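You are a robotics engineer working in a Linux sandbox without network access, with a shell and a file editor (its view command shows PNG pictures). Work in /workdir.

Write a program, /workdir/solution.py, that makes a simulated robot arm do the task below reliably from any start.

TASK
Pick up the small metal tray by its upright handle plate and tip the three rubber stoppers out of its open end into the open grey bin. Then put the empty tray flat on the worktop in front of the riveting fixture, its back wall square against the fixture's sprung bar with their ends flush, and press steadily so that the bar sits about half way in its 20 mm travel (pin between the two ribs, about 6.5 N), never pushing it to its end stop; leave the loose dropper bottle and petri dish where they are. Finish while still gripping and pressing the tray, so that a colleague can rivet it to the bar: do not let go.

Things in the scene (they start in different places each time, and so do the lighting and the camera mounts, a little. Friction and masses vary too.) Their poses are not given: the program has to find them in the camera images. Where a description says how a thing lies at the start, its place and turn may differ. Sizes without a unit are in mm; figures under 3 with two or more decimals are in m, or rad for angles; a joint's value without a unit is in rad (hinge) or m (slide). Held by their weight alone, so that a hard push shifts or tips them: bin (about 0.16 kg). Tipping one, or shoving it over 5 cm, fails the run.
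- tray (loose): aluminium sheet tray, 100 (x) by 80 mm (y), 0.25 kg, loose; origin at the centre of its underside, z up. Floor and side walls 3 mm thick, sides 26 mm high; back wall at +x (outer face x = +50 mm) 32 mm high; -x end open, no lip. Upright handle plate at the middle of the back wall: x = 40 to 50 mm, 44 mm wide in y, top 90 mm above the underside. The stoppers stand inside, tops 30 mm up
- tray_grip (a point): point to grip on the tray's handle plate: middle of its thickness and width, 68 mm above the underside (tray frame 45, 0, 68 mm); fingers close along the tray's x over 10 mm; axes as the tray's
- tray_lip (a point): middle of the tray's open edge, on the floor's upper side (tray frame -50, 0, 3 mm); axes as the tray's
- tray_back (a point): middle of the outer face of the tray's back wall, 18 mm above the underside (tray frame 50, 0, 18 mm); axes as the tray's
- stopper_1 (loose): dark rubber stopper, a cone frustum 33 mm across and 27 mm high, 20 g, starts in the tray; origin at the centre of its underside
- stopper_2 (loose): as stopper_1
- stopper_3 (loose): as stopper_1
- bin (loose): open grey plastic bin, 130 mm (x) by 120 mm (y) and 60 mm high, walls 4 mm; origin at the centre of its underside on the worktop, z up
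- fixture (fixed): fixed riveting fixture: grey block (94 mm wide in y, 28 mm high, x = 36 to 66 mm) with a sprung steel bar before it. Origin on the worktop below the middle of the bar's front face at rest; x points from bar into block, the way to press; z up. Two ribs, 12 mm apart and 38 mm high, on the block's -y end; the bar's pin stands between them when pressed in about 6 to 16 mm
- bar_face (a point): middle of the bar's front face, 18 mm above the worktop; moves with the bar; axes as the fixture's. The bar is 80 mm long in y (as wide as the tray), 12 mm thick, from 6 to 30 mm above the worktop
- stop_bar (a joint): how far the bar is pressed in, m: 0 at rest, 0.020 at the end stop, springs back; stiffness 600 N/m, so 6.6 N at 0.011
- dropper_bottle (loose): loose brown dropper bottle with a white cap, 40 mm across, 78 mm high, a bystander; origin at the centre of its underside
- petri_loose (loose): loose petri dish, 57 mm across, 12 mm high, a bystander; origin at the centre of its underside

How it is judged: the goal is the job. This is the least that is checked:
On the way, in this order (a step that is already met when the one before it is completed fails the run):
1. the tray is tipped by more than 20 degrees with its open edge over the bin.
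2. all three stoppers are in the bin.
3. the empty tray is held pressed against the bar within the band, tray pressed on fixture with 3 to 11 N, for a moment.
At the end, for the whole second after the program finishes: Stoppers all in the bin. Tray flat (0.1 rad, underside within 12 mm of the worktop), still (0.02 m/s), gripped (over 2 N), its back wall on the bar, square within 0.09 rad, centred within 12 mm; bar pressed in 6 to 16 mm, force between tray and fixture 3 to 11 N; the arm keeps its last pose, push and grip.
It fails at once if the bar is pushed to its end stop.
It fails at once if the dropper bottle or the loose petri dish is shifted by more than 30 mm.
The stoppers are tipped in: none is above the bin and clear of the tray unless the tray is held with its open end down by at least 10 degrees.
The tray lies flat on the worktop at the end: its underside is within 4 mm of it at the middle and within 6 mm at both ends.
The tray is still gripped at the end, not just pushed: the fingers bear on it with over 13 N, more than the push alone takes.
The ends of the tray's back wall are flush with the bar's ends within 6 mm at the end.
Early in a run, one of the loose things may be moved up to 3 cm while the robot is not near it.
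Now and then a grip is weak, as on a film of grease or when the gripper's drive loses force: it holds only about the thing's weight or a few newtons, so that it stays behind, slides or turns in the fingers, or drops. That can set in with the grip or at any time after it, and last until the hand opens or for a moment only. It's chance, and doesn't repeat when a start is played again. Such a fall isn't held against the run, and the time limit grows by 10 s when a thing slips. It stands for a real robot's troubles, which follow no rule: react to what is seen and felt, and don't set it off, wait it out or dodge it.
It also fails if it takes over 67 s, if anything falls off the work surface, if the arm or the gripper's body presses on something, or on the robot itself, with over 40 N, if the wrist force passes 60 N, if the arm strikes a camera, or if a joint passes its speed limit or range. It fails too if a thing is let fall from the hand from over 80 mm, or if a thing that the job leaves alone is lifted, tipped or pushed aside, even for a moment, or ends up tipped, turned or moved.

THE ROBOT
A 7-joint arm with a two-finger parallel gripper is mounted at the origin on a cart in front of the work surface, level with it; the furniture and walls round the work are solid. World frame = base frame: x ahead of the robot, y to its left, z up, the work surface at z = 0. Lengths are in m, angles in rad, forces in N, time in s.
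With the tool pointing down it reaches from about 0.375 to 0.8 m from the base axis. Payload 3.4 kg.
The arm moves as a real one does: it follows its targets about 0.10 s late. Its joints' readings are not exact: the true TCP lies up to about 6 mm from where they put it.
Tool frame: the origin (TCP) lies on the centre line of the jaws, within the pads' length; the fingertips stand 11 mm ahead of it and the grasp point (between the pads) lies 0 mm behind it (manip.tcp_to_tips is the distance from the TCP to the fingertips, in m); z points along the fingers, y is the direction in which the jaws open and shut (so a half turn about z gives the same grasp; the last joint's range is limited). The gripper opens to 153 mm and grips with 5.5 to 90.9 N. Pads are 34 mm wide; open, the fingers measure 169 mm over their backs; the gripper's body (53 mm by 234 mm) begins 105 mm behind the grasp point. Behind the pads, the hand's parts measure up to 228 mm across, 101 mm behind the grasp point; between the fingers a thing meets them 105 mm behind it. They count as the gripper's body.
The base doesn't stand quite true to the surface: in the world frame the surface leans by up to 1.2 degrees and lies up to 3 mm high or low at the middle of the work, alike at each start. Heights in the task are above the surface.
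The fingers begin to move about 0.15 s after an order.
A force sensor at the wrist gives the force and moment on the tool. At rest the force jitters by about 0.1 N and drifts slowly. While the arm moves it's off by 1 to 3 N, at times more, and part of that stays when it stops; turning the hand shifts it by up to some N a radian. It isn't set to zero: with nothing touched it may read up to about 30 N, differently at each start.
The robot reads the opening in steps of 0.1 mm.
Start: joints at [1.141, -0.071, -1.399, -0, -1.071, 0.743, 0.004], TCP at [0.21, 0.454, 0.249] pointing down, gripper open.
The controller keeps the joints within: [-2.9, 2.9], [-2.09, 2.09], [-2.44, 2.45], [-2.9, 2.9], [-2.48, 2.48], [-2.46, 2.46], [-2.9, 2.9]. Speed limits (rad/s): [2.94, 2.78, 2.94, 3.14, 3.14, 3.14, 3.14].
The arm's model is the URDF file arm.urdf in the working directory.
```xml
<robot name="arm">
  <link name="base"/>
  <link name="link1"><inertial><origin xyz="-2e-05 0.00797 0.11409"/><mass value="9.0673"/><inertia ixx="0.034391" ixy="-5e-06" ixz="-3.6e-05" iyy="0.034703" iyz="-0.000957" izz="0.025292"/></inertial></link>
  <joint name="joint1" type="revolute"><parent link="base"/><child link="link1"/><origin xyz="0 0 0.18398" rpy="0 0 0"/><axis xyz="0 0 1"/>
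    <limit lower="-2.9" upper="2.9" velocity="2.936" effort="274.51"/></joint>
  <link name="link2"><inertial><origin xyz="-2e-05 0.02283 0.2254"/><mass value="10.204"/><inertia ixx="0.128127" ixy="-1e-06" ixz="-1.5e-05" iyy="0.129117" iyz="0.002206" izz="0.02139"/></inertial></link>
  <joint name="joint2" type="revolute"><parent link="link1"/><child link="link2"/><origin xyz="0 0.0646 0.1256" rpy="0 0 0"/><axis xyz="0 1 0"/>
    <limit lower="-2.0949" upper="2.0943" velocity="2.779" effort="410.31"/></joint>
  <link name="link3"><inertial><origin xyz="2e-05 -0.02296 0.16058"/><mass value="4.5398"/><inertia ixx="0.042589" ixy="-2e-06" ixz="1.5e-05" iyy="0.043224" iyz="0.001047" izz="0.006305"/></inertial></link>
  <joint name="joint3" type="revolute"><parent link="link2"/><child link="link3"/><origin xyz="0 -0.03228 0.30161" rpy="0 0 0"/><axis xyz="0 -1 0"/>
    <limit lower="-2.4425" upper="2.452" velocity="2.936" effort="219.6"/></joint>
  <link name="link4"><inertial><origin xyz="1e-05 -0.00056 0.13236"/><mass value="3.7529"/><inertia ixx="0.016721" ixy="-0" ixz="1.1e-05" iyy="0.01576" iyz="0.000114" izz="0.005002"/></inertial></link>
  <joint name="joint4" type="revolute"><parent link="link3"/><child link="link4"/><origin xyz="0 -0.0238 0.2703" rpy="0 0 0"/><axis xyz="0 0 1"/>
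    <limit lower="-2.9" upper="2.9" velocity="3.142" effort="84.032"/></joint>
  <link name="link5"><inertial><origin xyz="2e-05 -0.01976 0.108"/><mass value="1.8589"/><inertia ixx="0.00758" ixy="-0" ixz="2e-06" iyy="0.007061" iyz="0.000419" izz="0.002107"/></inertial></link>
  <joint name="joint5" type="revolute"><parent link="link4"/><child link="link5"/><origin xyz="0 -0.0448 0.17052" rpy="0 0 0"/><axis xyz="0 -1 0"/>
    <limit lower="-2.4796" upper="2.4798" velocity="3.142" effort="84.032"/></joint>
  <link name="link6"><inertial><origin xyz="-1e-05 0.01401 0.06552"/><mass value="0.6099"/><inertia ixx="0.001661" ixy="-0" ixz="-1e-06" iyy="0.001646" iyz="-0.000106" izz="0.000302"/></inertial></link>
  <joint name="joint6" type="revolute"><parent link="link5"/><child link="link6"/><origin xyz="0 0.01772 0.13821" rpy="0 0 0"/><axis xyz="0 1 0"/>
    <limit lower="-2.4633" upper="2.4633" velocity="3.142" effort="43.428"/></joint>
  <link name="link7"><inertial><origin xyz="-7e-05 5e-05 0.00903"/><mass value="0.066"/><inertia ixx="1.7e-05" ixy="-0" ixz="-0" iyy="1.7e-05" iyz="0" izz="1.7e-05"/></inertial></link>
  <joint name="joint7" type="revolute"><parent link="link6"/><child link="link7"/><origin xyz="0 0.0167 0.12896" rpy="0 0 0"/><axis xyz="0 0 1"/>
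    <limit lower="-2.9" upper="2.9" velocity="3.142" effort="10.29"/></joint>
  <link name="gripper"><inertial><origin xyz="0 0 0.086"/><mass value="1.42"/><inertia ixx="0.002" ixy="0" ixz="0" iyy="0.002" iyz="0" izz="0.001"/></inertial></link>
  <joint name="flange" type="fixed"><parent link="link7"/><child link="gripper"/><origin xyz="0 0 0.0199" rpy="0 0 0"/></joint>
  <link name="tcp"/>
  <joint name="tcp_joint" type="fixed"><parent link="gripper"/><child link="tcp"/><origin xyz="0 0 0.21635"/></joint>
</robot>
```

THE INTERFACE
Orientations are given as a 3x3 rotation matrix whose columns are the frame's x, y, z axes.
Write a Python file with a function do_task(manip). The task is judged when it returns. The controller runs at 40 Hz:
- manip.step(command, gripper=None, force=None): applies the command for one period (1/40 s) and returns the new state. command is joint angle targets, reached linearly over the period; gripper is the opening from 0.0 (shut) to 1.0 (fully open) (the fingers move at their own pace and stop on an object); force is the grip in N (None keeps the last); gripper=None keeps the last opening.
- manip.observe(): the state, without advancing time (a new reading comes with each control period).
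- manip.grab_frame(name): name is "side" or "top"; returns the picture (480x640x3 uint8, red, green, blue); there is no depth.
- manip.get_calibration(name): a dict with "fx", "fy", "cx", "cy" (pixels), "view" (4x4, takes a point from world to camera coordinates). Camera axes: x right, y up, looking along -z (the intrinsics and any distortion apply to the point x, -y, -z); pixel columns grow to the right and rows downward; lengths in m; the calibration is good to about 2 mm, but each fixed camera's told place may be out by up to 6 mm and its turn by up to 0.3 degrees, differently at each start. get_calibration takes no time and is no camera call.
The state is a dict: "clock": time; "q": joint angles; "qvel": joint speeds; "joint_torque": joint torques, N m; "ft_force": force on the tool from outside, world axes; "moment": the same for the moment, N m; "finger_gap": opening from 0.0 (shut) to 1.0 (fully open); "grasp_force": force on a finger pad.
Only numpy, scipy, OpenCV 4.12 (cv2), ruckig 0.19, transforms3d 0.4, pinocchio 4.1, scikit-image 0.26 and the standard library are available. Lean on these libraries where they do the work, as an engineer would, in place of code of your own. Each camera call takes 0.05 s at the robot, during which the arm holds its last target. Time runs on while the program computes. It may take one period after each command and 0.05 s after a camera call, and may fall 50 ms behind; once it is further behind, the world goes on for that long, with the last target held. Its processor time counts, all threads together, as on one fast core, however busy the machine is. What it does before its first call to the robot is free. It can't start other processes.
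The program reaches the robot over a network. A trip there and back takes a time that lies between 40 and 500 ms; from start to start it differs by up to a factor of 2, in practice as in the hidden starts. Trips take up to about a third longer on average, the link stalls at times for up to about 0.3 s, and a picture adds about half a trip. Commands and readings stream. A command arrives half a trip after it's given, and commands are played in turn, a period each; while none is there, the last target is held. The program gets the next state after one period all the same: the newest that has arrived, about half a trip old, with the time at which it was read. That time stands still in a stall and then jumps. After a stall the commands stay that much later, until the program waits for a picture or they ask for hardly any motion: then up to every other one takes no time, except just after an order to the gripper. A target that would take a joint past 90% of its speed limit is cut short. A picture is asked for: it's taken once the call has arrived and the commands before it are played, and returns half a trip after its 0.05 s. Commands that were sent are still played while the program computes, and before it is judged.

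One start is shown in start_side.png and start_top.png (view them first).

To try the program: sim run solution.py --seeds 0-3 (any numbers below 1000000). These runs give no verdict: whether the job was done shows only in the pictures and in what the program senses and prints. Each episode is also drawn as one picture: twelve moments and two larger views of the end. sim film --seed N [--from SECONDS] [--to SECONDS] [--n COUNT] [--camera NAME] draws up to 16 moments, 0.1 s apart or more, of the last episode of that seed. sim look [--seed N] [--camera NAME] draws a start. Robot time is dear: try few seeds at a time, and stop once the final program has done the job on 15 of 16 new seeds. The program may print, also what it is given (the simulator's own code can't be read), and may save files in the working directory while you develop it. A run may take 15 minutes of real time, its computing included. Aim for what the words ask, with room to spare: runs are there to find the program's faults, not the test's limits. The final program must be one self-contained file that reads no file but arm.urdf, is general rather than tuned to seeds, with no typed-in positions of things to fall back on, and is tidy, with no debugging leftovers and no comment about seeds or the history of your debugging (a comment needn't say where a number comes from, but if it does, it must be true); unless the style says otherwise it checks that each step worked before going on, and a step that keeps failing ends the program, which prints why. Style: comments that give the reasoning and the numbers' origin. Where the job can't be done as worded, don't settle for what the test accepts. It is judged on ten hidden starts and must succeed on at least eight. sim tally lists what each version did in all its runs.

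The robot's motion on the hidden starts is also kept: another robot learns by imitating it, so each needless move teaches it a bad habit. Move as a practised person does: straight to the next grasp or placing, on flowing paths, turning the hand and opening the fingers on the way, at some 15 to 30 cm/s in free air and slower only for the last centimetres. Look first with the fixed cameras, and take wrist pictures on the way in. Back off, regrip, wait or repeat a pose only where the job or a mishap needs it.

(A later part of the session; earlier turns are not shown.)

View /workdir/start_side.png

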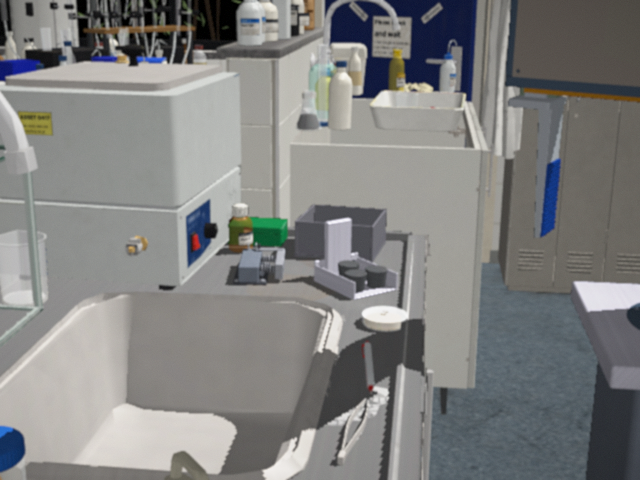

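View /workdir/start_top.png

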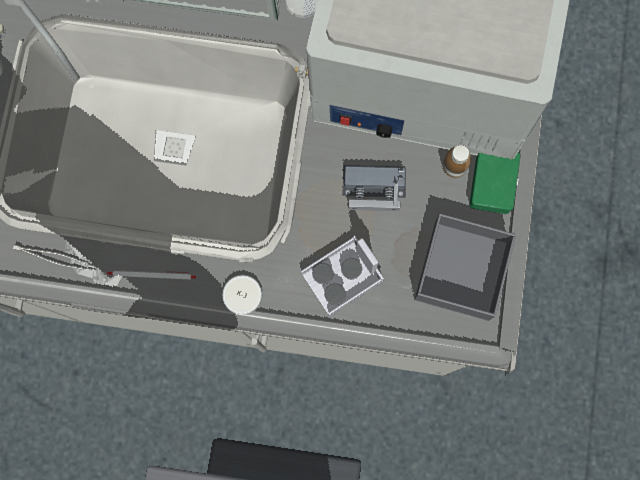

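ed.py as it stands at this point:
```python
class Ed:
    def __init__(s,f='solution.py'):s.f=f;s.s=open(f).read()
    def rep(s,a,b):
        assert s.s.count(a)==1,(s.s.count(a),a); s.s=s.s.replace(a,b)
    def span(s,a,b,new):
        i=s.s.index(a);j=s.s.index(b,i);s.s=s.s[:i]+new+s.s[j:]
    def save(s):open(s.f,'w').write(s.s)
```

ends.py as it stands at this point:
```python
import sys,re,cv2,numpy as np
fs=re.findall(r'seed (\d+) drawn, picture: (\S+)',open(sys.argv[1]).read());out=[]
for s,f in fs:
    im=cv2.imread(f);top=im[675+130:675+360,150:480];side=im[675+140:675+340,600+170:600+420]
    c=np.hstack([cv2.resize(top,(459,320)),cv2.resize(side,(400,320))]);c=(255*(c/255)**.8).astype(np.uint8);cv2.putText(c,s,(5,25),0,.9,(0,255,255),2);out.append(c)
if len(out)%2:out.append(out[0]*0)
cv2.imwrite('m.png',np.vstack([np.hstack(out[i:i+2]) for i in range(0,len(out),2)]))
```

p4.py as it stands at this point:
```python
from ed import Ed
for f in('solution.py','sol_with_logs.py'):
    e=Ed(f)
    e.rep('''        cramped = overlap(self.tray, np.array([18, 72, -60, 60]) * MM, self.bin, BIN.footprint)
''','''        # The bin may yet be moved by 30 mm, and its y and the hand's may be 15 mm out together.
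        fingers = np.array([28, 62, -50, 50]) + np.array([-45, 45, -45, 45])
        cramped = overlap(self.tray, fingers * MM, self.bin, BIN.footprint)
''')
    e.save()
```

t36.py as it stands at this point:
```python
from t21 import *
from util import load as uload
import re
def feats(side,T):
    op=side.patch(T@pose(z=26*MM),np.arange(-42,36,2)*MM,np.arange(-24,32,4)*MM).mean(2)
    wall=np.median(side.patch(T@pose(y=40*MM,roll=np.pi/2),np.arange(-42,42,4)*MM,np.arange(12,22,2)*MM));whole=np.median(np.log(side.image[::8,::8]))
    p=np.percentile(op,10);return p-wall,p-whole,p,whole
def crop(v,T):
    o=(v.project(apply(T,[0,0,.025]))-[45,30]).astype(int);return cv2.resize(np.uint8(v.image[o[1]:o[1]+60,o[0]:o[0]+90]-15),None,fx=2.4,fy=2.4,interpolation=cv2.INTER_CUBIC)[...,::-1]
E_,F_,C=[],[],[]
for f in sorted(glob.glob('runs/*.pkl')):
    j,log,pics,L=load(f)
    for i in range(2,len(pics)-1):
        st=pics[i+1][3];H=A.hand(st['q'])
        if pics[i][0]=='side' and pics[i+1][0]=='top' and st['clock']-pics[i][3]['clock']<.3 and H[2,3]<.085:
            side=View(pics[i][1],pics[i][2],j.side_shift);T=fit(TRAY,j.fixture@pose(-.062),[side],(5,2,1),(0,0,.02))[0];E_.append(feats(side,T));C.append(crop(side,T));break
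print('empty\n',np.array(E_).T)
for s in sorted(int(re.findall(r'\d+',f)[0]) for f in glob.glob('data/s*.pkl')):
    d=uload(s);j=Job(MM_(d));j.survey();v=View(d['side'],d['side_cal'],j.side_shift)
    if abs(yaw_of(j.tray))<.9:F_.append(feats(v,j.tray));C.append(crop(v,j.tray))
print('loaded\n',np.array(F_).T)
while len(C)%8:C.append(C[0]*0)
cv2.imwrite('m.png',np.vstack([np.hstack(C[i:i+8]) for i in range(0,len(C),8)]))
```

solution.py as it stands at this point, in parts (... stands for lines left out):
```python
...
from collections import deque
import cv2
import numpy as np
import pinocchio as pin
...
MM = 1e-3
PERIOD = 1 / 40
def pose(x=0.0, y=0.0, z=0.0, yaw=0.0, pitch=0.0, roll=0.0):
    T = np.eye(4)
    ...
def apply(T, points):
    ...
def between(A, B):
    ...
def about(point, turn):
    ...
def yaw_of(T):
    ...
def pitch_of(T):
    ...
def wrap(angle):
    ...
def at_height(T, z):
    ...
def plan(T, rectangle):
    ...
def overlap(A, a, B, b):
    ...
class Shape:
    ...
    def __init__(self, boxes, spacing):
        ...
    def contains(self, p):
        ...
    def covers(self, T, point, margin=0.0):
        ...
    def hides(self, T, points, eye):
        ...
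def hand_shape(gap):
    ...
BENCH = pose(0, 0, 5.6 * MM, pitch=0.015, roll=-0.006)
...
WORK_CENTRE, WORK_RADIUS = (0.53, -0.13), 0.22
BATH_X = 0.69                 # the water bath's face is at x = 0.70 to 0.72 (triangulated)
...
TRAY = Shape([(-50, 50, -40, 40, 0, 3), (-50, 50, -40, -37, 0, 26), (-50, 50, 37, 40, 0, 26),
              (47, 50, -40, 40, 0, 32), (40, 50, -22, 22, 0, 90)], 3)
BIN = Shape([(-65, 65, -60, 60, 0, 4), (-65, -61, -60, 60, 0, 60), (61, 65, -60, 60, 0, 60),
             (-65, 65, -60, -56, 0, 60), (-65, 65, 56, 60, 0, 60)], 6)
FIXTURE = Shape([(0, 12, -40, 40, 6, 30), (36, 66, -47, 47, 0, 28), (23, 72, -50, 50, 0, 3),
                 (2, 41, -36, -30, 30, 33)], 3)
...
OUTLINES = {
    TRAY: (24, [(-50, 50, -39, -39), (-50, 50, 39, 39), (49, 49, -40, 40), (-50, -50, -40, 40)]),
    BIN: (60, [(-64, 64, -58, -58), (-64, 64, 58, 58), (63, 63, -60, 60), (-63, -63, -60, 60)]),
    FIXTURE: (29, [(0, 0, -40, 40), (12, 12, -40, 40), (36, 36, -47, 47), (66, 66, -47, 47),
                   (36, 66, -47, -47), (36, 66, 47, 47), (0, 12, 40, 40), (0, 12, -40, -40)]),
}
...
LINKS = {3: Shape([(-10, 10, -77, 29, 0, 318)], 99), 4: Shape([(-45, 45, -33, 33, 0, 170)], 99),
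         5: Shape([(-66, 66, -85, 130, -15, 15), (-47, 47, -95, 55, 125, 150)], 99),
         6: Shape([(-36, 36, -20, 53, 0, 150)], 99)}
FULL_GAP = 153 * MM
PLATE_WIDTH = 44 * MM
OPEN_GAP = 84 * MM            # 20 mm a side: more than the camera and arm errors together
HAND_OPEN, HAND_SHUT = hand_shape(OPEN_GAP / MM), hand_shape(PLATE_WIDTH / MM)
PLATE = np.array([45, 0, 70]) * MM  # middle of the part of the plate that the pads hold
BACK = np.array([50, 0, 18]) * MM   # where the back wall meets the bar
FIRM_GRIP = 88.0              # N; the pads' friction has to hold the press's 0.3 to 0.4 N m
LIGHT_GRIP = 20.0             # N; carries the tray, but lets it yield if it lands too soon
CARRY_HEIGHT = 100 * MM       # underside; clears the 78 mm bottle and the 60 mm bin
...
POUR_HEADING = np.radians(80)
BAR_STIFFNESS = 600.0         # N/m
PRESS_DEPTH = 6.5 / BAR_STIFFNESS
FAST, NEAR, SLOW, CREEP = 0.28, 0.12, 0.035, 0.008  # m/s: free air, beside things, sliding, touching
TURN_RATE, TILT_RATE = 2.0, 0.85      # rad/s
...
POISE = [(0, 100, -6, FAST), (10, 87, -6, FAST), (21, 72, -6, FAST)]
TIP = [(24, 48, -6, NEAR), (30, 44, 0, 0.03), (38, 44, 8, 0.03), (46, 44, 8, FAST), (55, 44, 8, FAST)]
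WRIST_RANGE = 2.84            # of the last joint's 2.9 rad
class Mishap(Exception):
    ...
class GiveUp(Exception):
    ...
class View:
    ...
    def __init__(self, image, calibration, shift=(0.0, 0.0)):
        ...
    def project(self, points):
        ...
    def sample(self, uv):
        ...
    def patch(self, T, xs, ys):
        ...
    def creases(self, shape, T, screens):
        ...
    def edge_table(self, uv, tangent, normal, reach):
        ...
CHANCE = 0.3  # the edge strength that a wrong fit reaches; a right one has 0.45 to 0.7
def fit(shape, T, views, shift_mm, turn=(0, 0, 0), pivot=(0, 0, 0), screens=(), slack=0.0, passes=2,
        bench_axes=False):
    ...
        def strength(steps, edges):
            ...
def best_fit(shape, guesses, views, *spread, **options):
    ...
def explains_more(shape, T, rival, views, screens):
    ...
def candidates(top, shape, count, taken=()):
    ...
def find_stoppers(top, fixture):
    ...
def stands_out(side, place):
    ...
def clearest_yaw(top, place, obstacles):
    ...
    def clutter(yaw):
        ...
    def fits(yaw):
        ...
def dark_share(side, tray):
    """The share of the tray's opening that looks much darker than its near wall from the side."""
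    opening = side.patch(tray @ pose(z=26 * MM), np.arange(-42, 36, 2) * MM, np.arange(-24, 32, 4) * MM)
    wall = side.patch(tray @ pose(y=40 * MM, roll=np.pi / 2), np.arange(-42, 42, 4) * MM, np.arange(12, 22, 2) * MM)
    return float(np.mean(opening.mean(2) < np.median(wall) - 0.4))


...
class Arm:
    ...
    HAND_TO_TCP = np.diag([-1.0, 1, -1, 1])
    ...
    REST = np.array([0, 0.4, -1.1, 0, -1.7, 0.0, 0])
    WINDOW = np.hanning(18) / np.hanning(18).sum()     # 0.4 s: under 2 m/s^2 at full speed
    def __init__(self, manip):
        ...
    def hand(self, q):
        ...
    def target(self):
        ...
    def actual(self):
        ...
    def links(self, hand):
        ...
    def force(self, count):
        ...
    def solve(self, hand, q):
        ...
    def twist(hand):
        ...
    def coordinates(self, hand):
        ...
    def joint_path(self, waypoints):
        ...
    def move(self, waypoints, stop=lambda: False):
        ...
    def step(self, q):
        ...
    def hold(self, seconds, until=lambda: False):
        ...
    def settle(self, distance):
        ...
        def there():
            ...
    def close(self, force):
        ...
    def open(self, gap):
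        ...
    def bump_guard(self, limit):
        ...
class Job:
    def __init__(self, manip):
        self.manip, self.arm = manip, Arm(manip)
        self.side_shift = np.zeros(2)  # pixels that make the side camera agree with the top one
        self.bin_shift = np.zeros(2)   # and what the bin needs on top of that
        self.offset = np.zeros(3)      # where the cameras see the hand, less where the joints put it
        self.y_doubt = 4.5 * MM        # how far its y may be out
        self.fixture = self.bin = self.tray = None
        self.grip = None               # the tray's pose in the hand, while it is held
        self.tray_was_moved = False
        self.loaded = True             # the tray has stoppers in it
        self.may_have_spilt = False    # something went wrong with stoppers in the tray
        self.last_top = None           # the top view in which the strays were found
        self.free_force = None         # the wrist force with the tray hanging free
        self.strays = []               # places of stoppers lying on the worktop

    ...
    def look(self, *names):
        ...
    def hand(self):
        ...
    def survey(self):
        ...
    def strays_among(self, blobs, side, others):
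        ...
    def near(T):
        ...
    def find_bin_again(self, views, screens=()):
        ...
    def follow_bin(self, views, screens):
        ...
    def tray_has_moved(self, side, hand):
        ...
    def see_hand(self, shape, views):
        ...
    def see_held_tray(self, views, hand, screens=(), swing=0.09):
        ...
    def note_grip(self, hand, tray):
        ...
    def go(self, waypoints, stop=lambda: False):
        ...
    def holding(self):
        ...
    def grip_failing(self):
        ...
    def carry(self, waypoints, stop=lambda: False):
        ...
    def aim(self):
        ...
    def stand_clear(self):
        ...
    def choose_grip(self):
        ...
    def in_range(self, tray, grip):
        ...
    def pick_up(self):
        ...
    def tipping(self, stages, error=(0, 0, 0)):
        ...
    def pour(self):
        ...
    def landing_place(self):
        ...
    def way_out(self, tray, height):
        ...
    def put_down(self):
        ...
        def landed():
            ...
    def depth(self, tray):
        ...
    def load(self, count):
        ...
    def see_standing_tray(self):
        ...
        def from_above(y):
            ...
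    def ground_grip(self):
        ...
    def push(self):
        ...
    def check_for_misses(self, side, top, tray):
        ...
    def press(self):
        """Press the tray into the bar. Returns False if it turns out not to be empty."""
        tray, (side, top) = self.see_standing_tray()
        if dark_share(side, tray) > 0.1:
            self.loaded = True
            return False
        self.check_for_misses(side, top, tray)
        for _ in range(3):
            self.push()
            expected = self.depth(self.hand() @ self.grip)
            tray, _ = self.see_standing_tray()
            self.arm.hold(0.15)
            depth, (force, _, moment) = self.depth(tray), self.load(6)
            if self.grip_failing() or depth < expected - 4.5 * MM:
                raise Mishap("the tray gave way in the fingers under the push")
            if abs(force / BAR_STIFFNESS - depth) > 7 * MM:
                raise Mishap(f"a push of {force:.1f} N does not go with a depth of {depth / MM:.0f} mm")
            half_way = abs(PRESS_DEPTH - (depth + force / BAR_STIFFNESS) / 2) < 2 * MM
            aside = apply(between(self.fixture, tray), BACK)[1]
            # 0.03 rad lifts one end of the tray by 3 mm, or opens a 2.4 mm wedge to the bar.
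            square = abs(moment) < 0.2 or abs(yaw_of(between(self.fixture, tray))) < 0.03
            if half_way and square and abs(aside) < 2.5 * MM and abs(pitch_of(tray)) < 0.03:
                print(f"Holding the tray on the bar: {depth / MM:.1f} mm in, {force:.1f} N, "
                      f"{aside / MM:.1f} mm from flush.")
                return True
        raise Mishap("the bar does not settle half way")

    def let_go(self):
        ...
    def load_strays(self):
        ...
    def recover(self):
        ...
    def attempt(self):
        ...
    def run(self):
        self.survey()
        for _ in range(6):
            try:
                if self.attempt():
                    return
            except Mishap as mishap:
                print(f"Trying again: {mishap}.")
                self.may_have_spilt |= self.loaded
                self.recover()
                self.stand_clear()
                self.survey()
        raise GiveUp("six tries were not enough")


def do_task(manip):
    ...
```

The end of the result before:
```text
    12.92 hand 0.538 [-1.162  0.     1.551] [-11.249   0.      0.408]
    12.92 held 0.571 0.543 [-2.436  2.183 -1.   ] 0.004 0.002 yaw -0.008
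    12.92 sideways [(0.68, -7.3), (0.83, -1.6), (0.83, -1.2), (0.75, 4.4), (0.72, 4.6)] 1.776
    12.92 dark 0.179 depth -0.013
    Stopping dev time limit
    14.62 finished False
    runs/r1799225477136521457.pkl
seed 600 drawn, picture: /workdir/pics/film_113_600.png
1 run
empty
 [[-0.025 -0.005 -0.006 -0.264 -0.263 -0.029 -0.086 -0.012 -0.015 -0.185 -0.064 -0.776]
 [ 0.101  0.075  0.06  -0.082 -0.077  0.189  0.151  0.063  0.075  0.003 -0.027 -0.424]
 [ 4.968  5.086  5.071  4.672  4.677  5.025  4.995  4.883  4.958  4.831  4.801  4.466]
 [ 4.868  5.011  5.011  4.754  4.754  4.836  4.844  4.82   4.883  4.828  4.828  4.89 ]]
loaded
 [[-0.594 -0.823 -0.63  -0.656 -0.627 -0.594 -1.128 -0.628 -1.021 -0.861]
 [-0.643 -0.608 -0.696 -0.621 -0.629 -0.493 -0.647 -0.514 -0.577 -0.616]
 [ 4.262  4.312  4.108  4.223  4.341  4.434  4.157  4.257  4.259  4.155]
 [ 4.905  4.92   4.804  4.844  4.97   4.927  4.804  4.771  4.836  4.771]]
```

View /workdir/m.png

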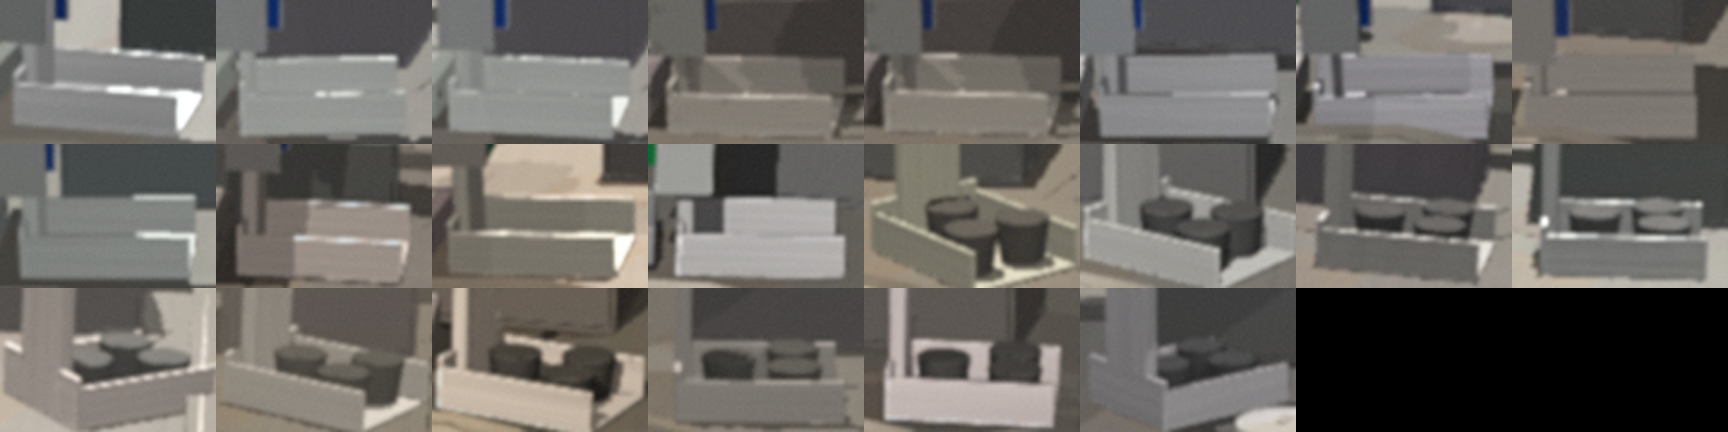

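```bash
cd /workdir && cat > p8.py <<'E'
from ed import Ed
for f in('solution.py','sol_with_logs.py'):
    e=Ed(f)
    e.rep('''    """The share of the tray's opening that looks much darker than its near wall from the side."""
    opening = side.patch(tray @ pose(z=26 * MM), np.arange(-42, 36, 2) * MM''','''    """The share of the tray's opening that looks much darker than its near wall from the side.

    Only the part towards the open end counts: that is where stoppers slide, while the shadows
    of the plate and the fingers fall at the back.
    """
    opening = side.patch(tray @ pose(z=26 * MM), np.arange(-42, 10, 2) * MM''')
    e.rep('''        if dark_share(side, tray) > 0.1:
            self.loaded = True
''','''        # The grip has just been seen to hold, so a patch that outlasts a second tip is a shadow.
        if dark_share(side, tray) > 0.15 and not self.tipped_again:
            print("Tipping again: something dark is left in the tray.")
            self.loaded = self.tipped_again = True
''')
    e.rep('''        self.may_have_spilt = False    #''','''        self.tipped_again = False      # the pour was repeated because the tray didn't look empty
        self.may_have_spilt = False    #''')
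    e.rep('''                self.may_have_spilt |= self.loaded
''','''                self.may_have_spilt |= self.loaded
                self.tipped_again = False
''')
    e.save()
E
python p8.py; sed -i 's/return p-wall,p-whole,p,whole/return dark_share(side,T),/' t36.py; OMP_NUM_THREADS=1 python t36.py; awk 'length>120{print FNR": "length}' solution.py
```

```text
empty
 [[0. 0. 0. 0. 0. 0. 0. 0. 0. 0. 0. 0.]]
loaded
 [[0.338 0.86  0.168 0.132 0.385 0.475 0.868 0.212 0.692 0.962]]
Traceback (most recent call last):
  File "/workdir/p8.py", line 18, in <module>
    e.rep('''        self.may_have_spilt = False    #''','''        self.tipped_again = False      # the pour was repeated because the tray didn't look empty
    ~~~~~^^^^^^^^^^^^^^^^^^^^^^^^^^^^^^^^^^^^^^^^^^^^^^^^^^^^^^^^^^^^^^^^^^^^^^^^^^^^^^^^^^^^^^^^^^^^^^^^^^^^^^^^^^^^^^^^^^^^^^^^^^^^^^^^^^^^^^^^^^^^^^^^^^^^
  File "/workdir/ed.py", line 4, in rep
    assert s.s.count(a)==1,(s.s.count(a),a); s.s=s.s.replace(a,b)
           ^^^^^^^^^^^^^^^
AssertionError: (0, '        self.may_have_spilt = False    #')
```

```bash
cd /workdir && python - <<'E'
from ed import Ed
e=Ed();e.rep("dark_share(side, tray) > 0.15","dark_share(side, tray) > 0.1");e.rep("so a patch that outlasts a second tip is a shadow.","so a patch that outlasts another tip is a shadow.");e.save()
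E
sed -n '/def press/,/def let_go/p' solution.py | head -16; sim run solution.py --seeds 600,700-704 | tee o1.txt | grep -v drawn; python ends.py o1.txt; sim tally | grep stands
```

View /workdir/m.png

```text
    def press(self):
        """Press the tray into the bar. Returns False if it turns out not to be empty."""
        tray, (side, top) = self.see_standing_tray()
        # The grip has just been seen to hold, so a patch that outlasts another tip is a shadow.
        if dark_share(side, tray) > 0.1 and not self.tipped_again:
            print("Tipping again: something dark is left in the tray.")
            self.loaded = self.tipped_again = True
            return False
        self.check_for_misses(side, top, tray)
        for _ in range(3):
            self.push()
            expected = self.depth(self.hand() @ self.grip)
            tray, _ = self.see_standing_tray()
            self.arm.hold(0.15)
            depth, (force, _, moment) = self.depth(tray), self.load(6)
            if self.grip_failing() or depth < expected - 4.5 * MM:
seed 600: ran (18.76 s, 1.21 s of it while the program computed)
  peaks (forces smoothed over 0.04 s; joint_speed as a share of its limit): {'wrist_N': 16.62, 'joint_speed': 0.7}
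  printed:
    Holding the tray on the bar: 10.6 mm in, 6.4 N, 2.2 mm from flush.
seed 700: ran (17.14 s, 1.05 s of it while the program computed)
  peaks (forces smoothed over 0.04 s; joint_speed as a share of its limit): {'wrist_N': 13.69, 'joint_speed': 0.74}
  printed:
    Holding the tray on the bar: 9.3 mm in, 6.7 N, -0.1 mm from flush.
seed 701: ran (17.92 s, 1.08 s of it while the program computed)
  peaks (forces smoothed over 0.04 s; joint_speed as a share of its limit): {'wrist_N': 16.4, 'joint_speed': 0.74}
  printed:
    Holding the tray on the bar: 9.6 mm in, 6.3 N, -0.5 mm from flush.
seed 702: ran (16.53 s, 1.0 s of it while the program computed)
  peaks (forces smoothed over 0.04 s; joint_speed as a share of its limit): {'wrist_N': 14.68, 'joint_speed': 0.74}
  printed:
    Holding the tray on the bar: 10.5 mm in, 6.0 N, -0.6 mm from flush.
seed 703: ran (28.14 s, 1.69 s of it while the program computed)
  peaks (forces smoothed over 0.04 s; joint_speed as a share of its limit): {'wrist_N': 16.91, 'joint_speed': 0.71}
  printed:
    Trying again: the grip is failing.
    Holding the tray on the bar: 9.4 mm in, 6.1 N, 0.6 mm from flush.
seed 704: ran (17.07 s, 1.01 s of it while the program computed)
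  peaks (forces smoothed over 0.04 s; joint_speed as a share of its limit): {'wrist_N': 13.35, 'joint_speed': 0.71}
  printed:
    Holding the tray on the bar: 9.4 mm in, 6.5 N, 0.2 mm from flush.
6 run
version 25, solution.py as it stands: 6 runs, on seeds 600,700-704; peak wrist force 17 N, highest fall 23 mm, largest shift of a thing to be left alone 0 mm
```

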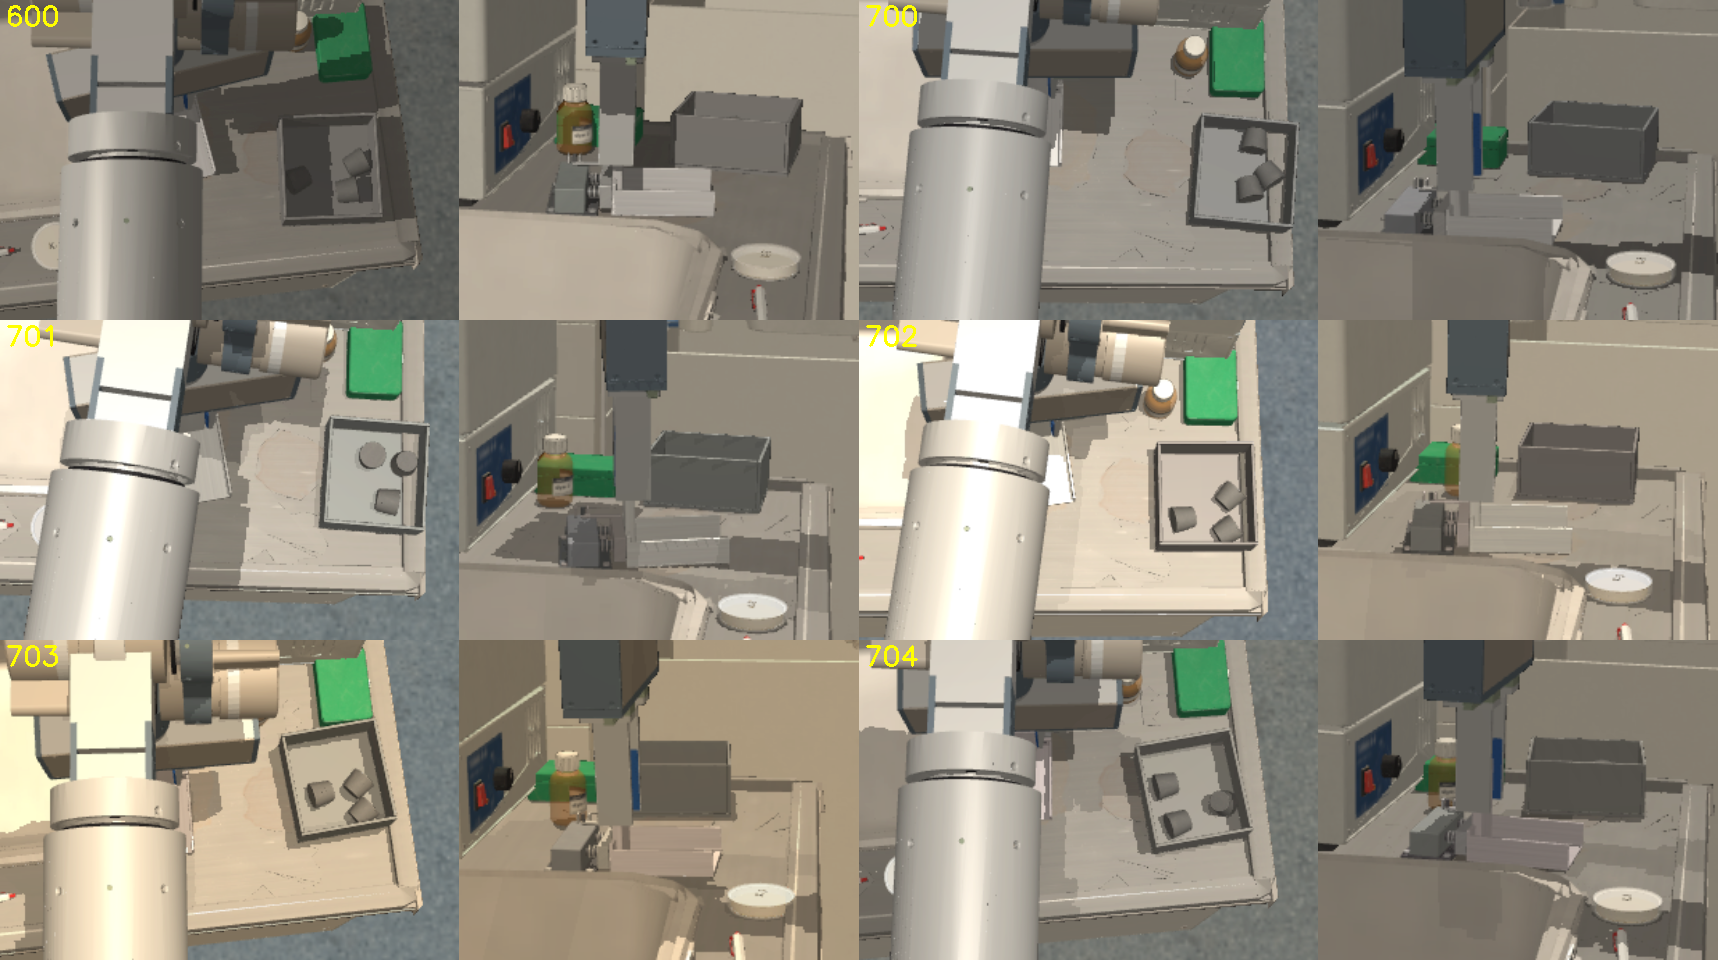

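```bash
cd /workdir && sim run solution.py --seeds 705-710 | tee o2.txt | grep -v drawn; python ends.py o2.txt; sim tally | grep stands
```

View /workdir/m.png

```text
seed 705: ran (16.49 s, 1.03 s of it while the program computed)
  peaks (forces smoothed over 0.04 s; joint_speed as a share of its limit): {'wrist_N': 17.0, 'joint_speed': 0.69}
  printed:
    Holding the tray on the bar: 9.8 mm in, 6.3 N, -0.2 mm from flush.
seed 706: ran (18.03 s, 1.09 s of it while the program computed)
  peaks (forces smoothed over 0.04 s; joint_speed as a share of its limit): {'wrist_N': 17.07, 'joint_speed': 0.71}
  printed:
    Holding the tray on the bar: 10.2 mm in, 5.7 N, -1.3 mm from flush.
seed 707: ran (16.95 s, 1.01 s of it while the program computed)
  peaks (forces smoothed over 0.04 s; joint_speed as a share of its limit): {'wrist_N': 16.19, 'joint_speed': 0.7}
  printed:
    Holding the tray on the bar: 10.3 mm in, 6.4 N, -0.9 mm from flush.
seed 708: ran (17.33 s, 1.05 s of it while the program computed)
  peaks (forces smoothed over 0.04 s; joint_speed as a share of its limit): {'wrist_N': 15.78, 'joint_speed': 0.71}
  printed:
    Holding the tray on the bar: 9.9 mm in, 6.6 N, -0.7 mm from flush.
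seed 709: ran (17.22 s, 1.05 s of it while the program computed)
  peaks (forces smoothed over 0.04 s; joint_speed as a share of its limit): {'wrist_N': 6.67, 'joint_speed': 0.69}
  printed:
    Holding the tray on the bar: 8.9 mm in, 6.6 N, -0.3 mm from flush.
seed 710: ran (17.59 s, 1.05 s of it while the program computed)
  peaks (forces smoothed over 0.04 s; joint_speed as a share of its limit): {'wrist_N': 23.92, 'joint_speed': 0.7}
  printed:
    Holding the tray on the bar: 9.7 mm in, 5.8 N, 1.2 mm from flush.
6 run
version 25, solution.py as it stands: 12 runs, on seeds 600,700-710; peak wrist force 24 N, highest fall 23 mm, largest shift of a thing to be left alone 0 mm
```

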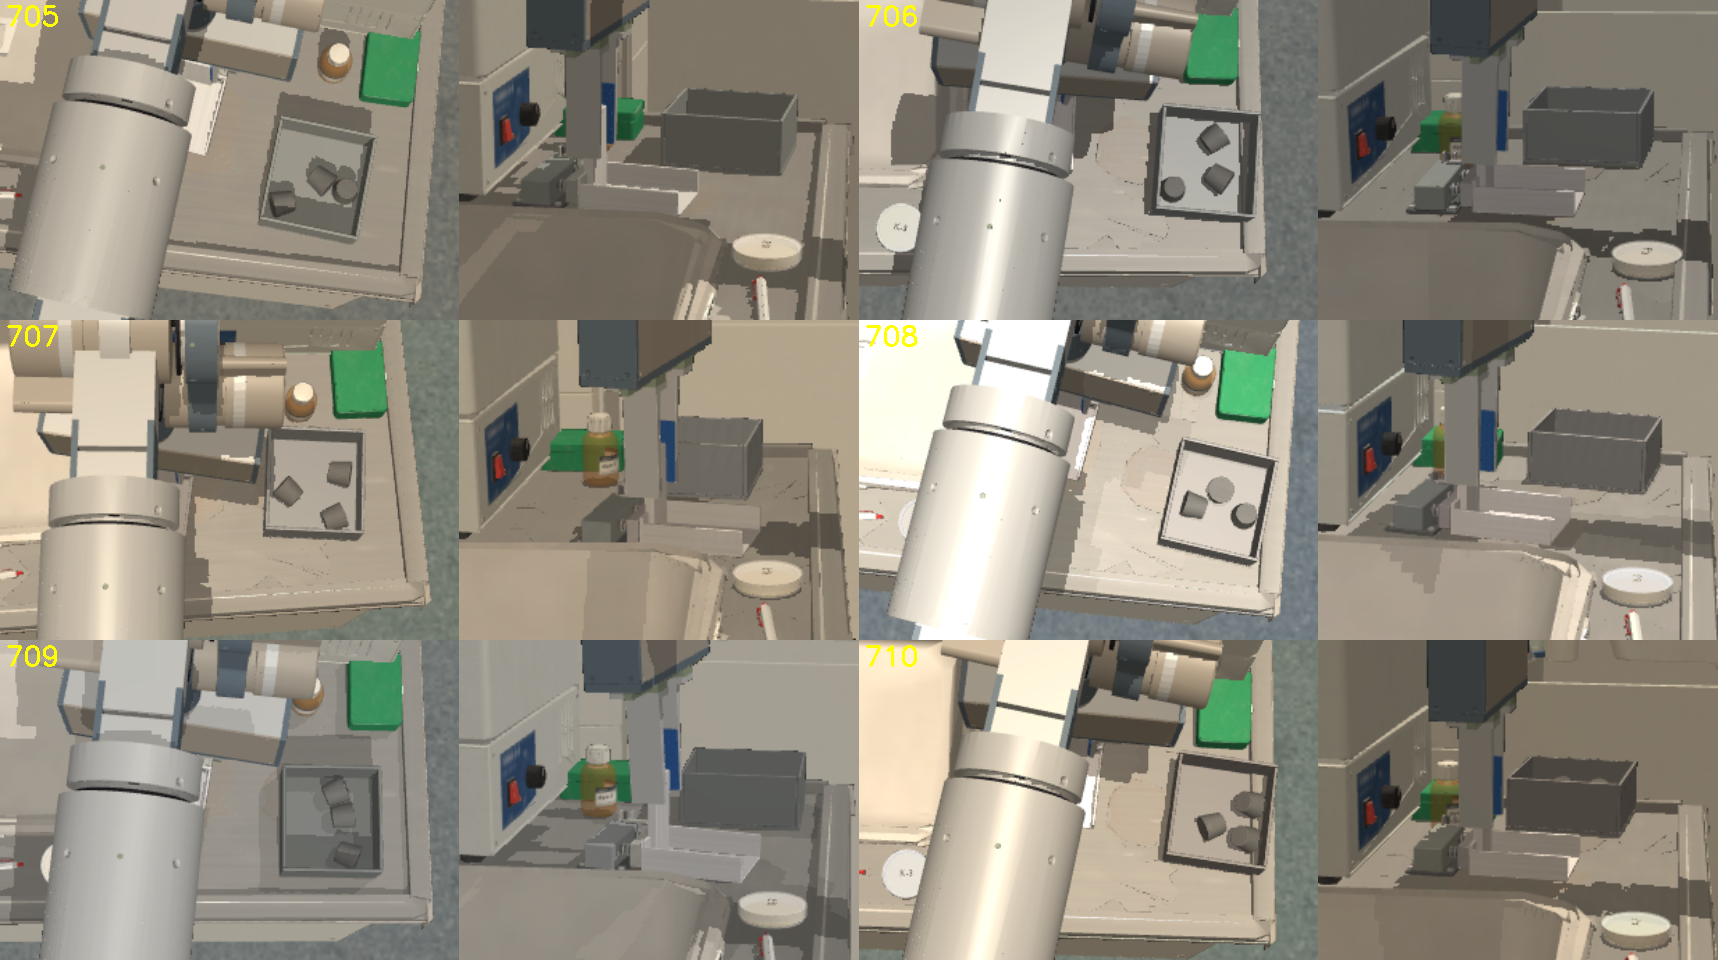

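```bash
cd /workdir && sim run solution.py --seeds 711-715 | tee o3.txt | grep -v drawn; python ends.py o3.txt; sim tally | tail -15; grep -n -i "seed\|LOG(\|debug\|open(" solution.py
```

View /workdir/m.png

```text
seed 711: ran (17.27 s, 0.99 s of it while the program computed)
  peaks (forces smoothed over 0.04 s; joint_speed as a share of its limit): {'wrist_N': 16.76, 'joint_speed': 0.68}
  printed:
    Holding the tray on the bar: 8.9 mm in, 6.7 N, 0.2 mm from flush.
seed 712: ran (16.72 s, 1.03 s of it while the program computed)
  peaks (forces smoothed over 0.04 s; joint_speed as a share of its limit): {'wrist_N': 23.71, 'joint_speed': 0.74}
  printed:
    Holding the tray on the bar: 8.9 mm in, 6.5 N, 0.4 mm from flush.
seed 713: ran (17.09 s, 1.03 s of it while the program computed)
  peaks (forces smoothed over 0.04 s; joint_speed as a share of its limit): {'wrist_N': 15.21, 'joint_speed': 0.72}
  printed:
    Holding the tray on the bar: 10.5 mm in, 6.0 N, -0.8 mm from flush.
seed 714: ran (43.08 s, 2.07 s of it while the program computed)
  peaks (forces smoothed over 0.04 s; joint_speed as a share of its limit): {'wrist_N': 16.8, 'joint_speed': 0.67}
  printed:
    Tipping again: something dark is left in the tray.
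    Trying again: the tray has slipped in the fingers.
    Tipping again: something dark is left in the tray.
    Holding the tray on the bar: 9.1 mm in, 6.5 N, 0.4 mm from flush.
seed 715: ran (19.74 s, 1.12 s of it while the program computed)
  peaks (forces smoothed over 0.04 s; joint_speed as a share of its limit): {'wrist_N': 26.36, 'joint_speed': 0.72}
  printed:
    Holding the tray on the bar: 10.0 mm in, 6.3 N, 2.4 mm from flush.
5 run
versions 1-13: 55 runs
version 14, solution.py: 18 runs, on seeds 28,209,300-315; peak wrist force 17 N, highest fall 92 mm, largest shift of a thing to be left alone 0 mm
version 15, dev.py: 1 runs, on seeds 304; peak wrist force 14 N, highest fall 34 mm, largest shift of a thing to be left alone 0 mm
version 16, solution.py: 11 runs, on seeds 400-410; peak wrist force 62 N, highest fall 47 mm, largest shift of a thing to be left alone 0 mm
version 17, dev.py: 1 runs, on seeds 404; peak wrist force 32 N, highest fall 26 mm, largest shift of a thing to be left alone 0 mm
version 18, dev.py: 1 runs, on seeds 406; peak wrist force 2 N, highest fall 0 mm, largest shift of a thing to be left alone 0 mm
version 19, dev.py: 2 runs, on seeds 5,406; peak wrist force 21 N, highest fall 40 mm, largest shift of a thing to be left alone 0 mm
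version 20, solution.py: 11 runs, on seeds 500-510; peak wrist force 17 N, highest fall 95 mm, largest shift of a thing to be left alone 0 mm
version 21, dev.py: 3 runs, on seeds 25,304,509; peak wrist force 6 N, highest fall 94 mm, largest shift of a thing to be left alone 0 mm
version 22, dev.py: 3 runs, on seeds 25,304,509; peak wrist force 11 N, highest fall 30 mm, largest shift of a thing to be left alone 0 mm
version 23, solution.py: 6 runs, on seeds 600-605; peak wrist force 29 N, highest fall 32 mm, largest shift of a thing to be left alone 0 mm
version 24, dev.py: 1 runs, on seeds 600; peak wrist force 13 N, highest fall 17 mm, largest shift of a thing to be left alone 0 mm
version 25, solution.py as it stands: 17 runs, on seeds 600,700-715; peak wrist force 26 N, highest fall 34 mm, largest shift of a thing to be left alone 0 mm
213:        return np.log(self.sample(self.project(apply(T, grid))))
567:    def open(self, gap):
983:        self.arm.open(OPEN_GAP)
1005:            arm.open(held + 12 * MM)
1037:            arm.open(OPEN_GAP)
```

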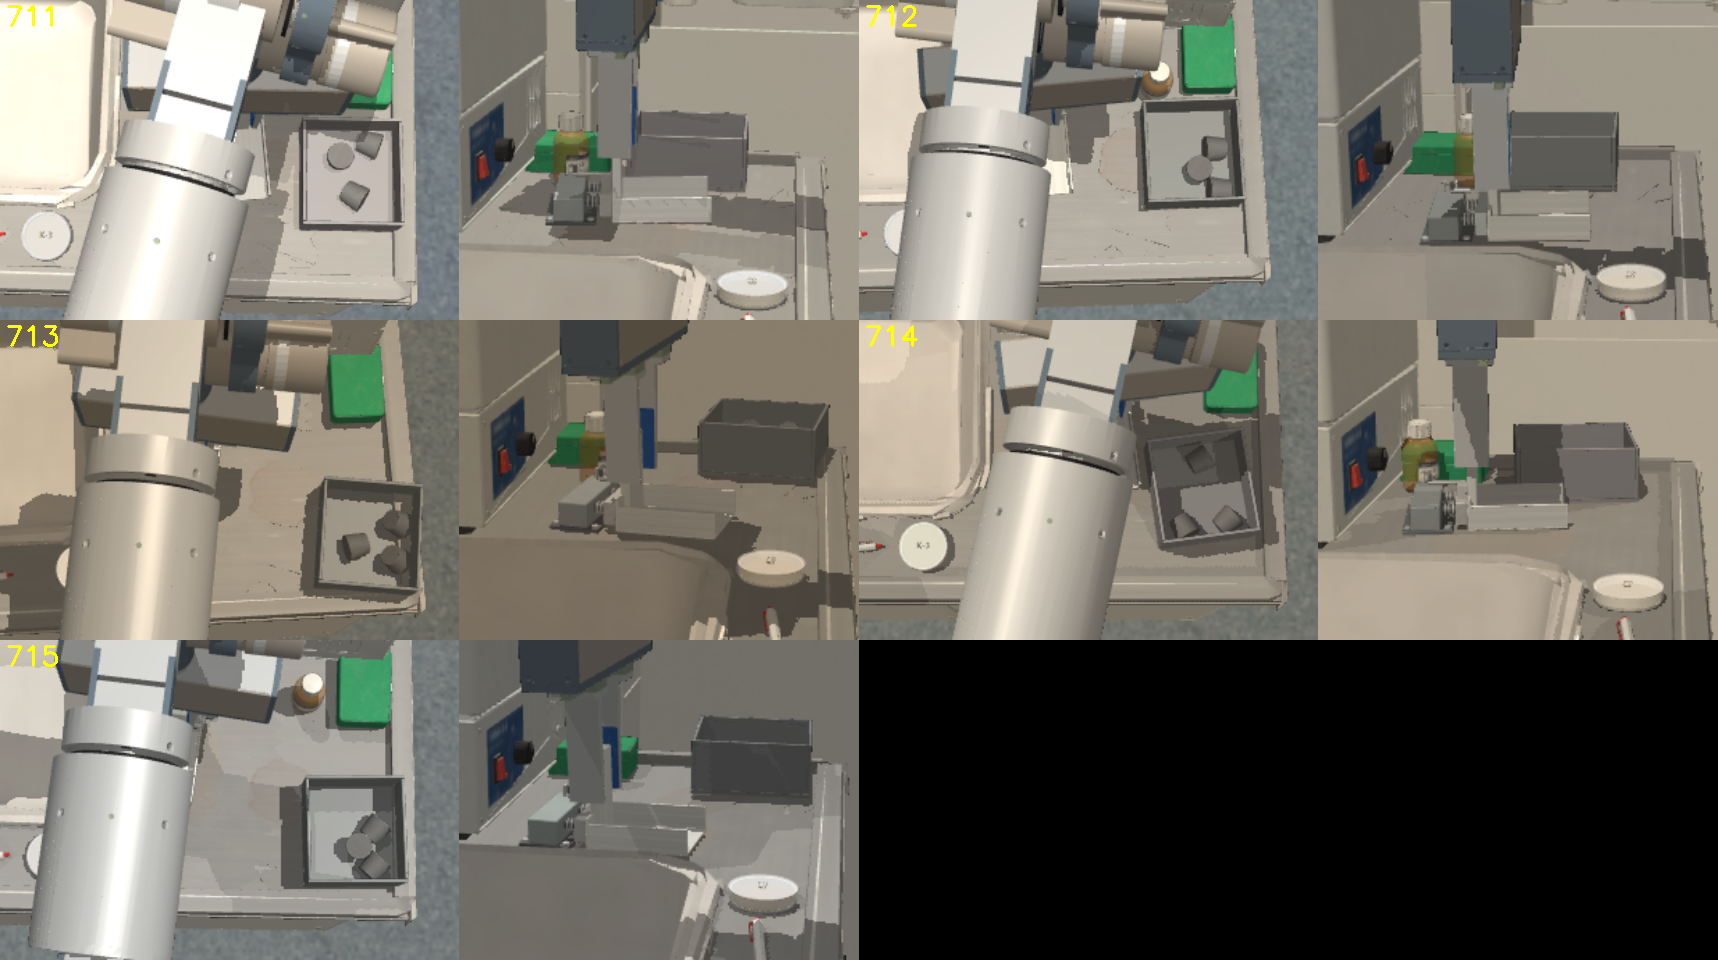

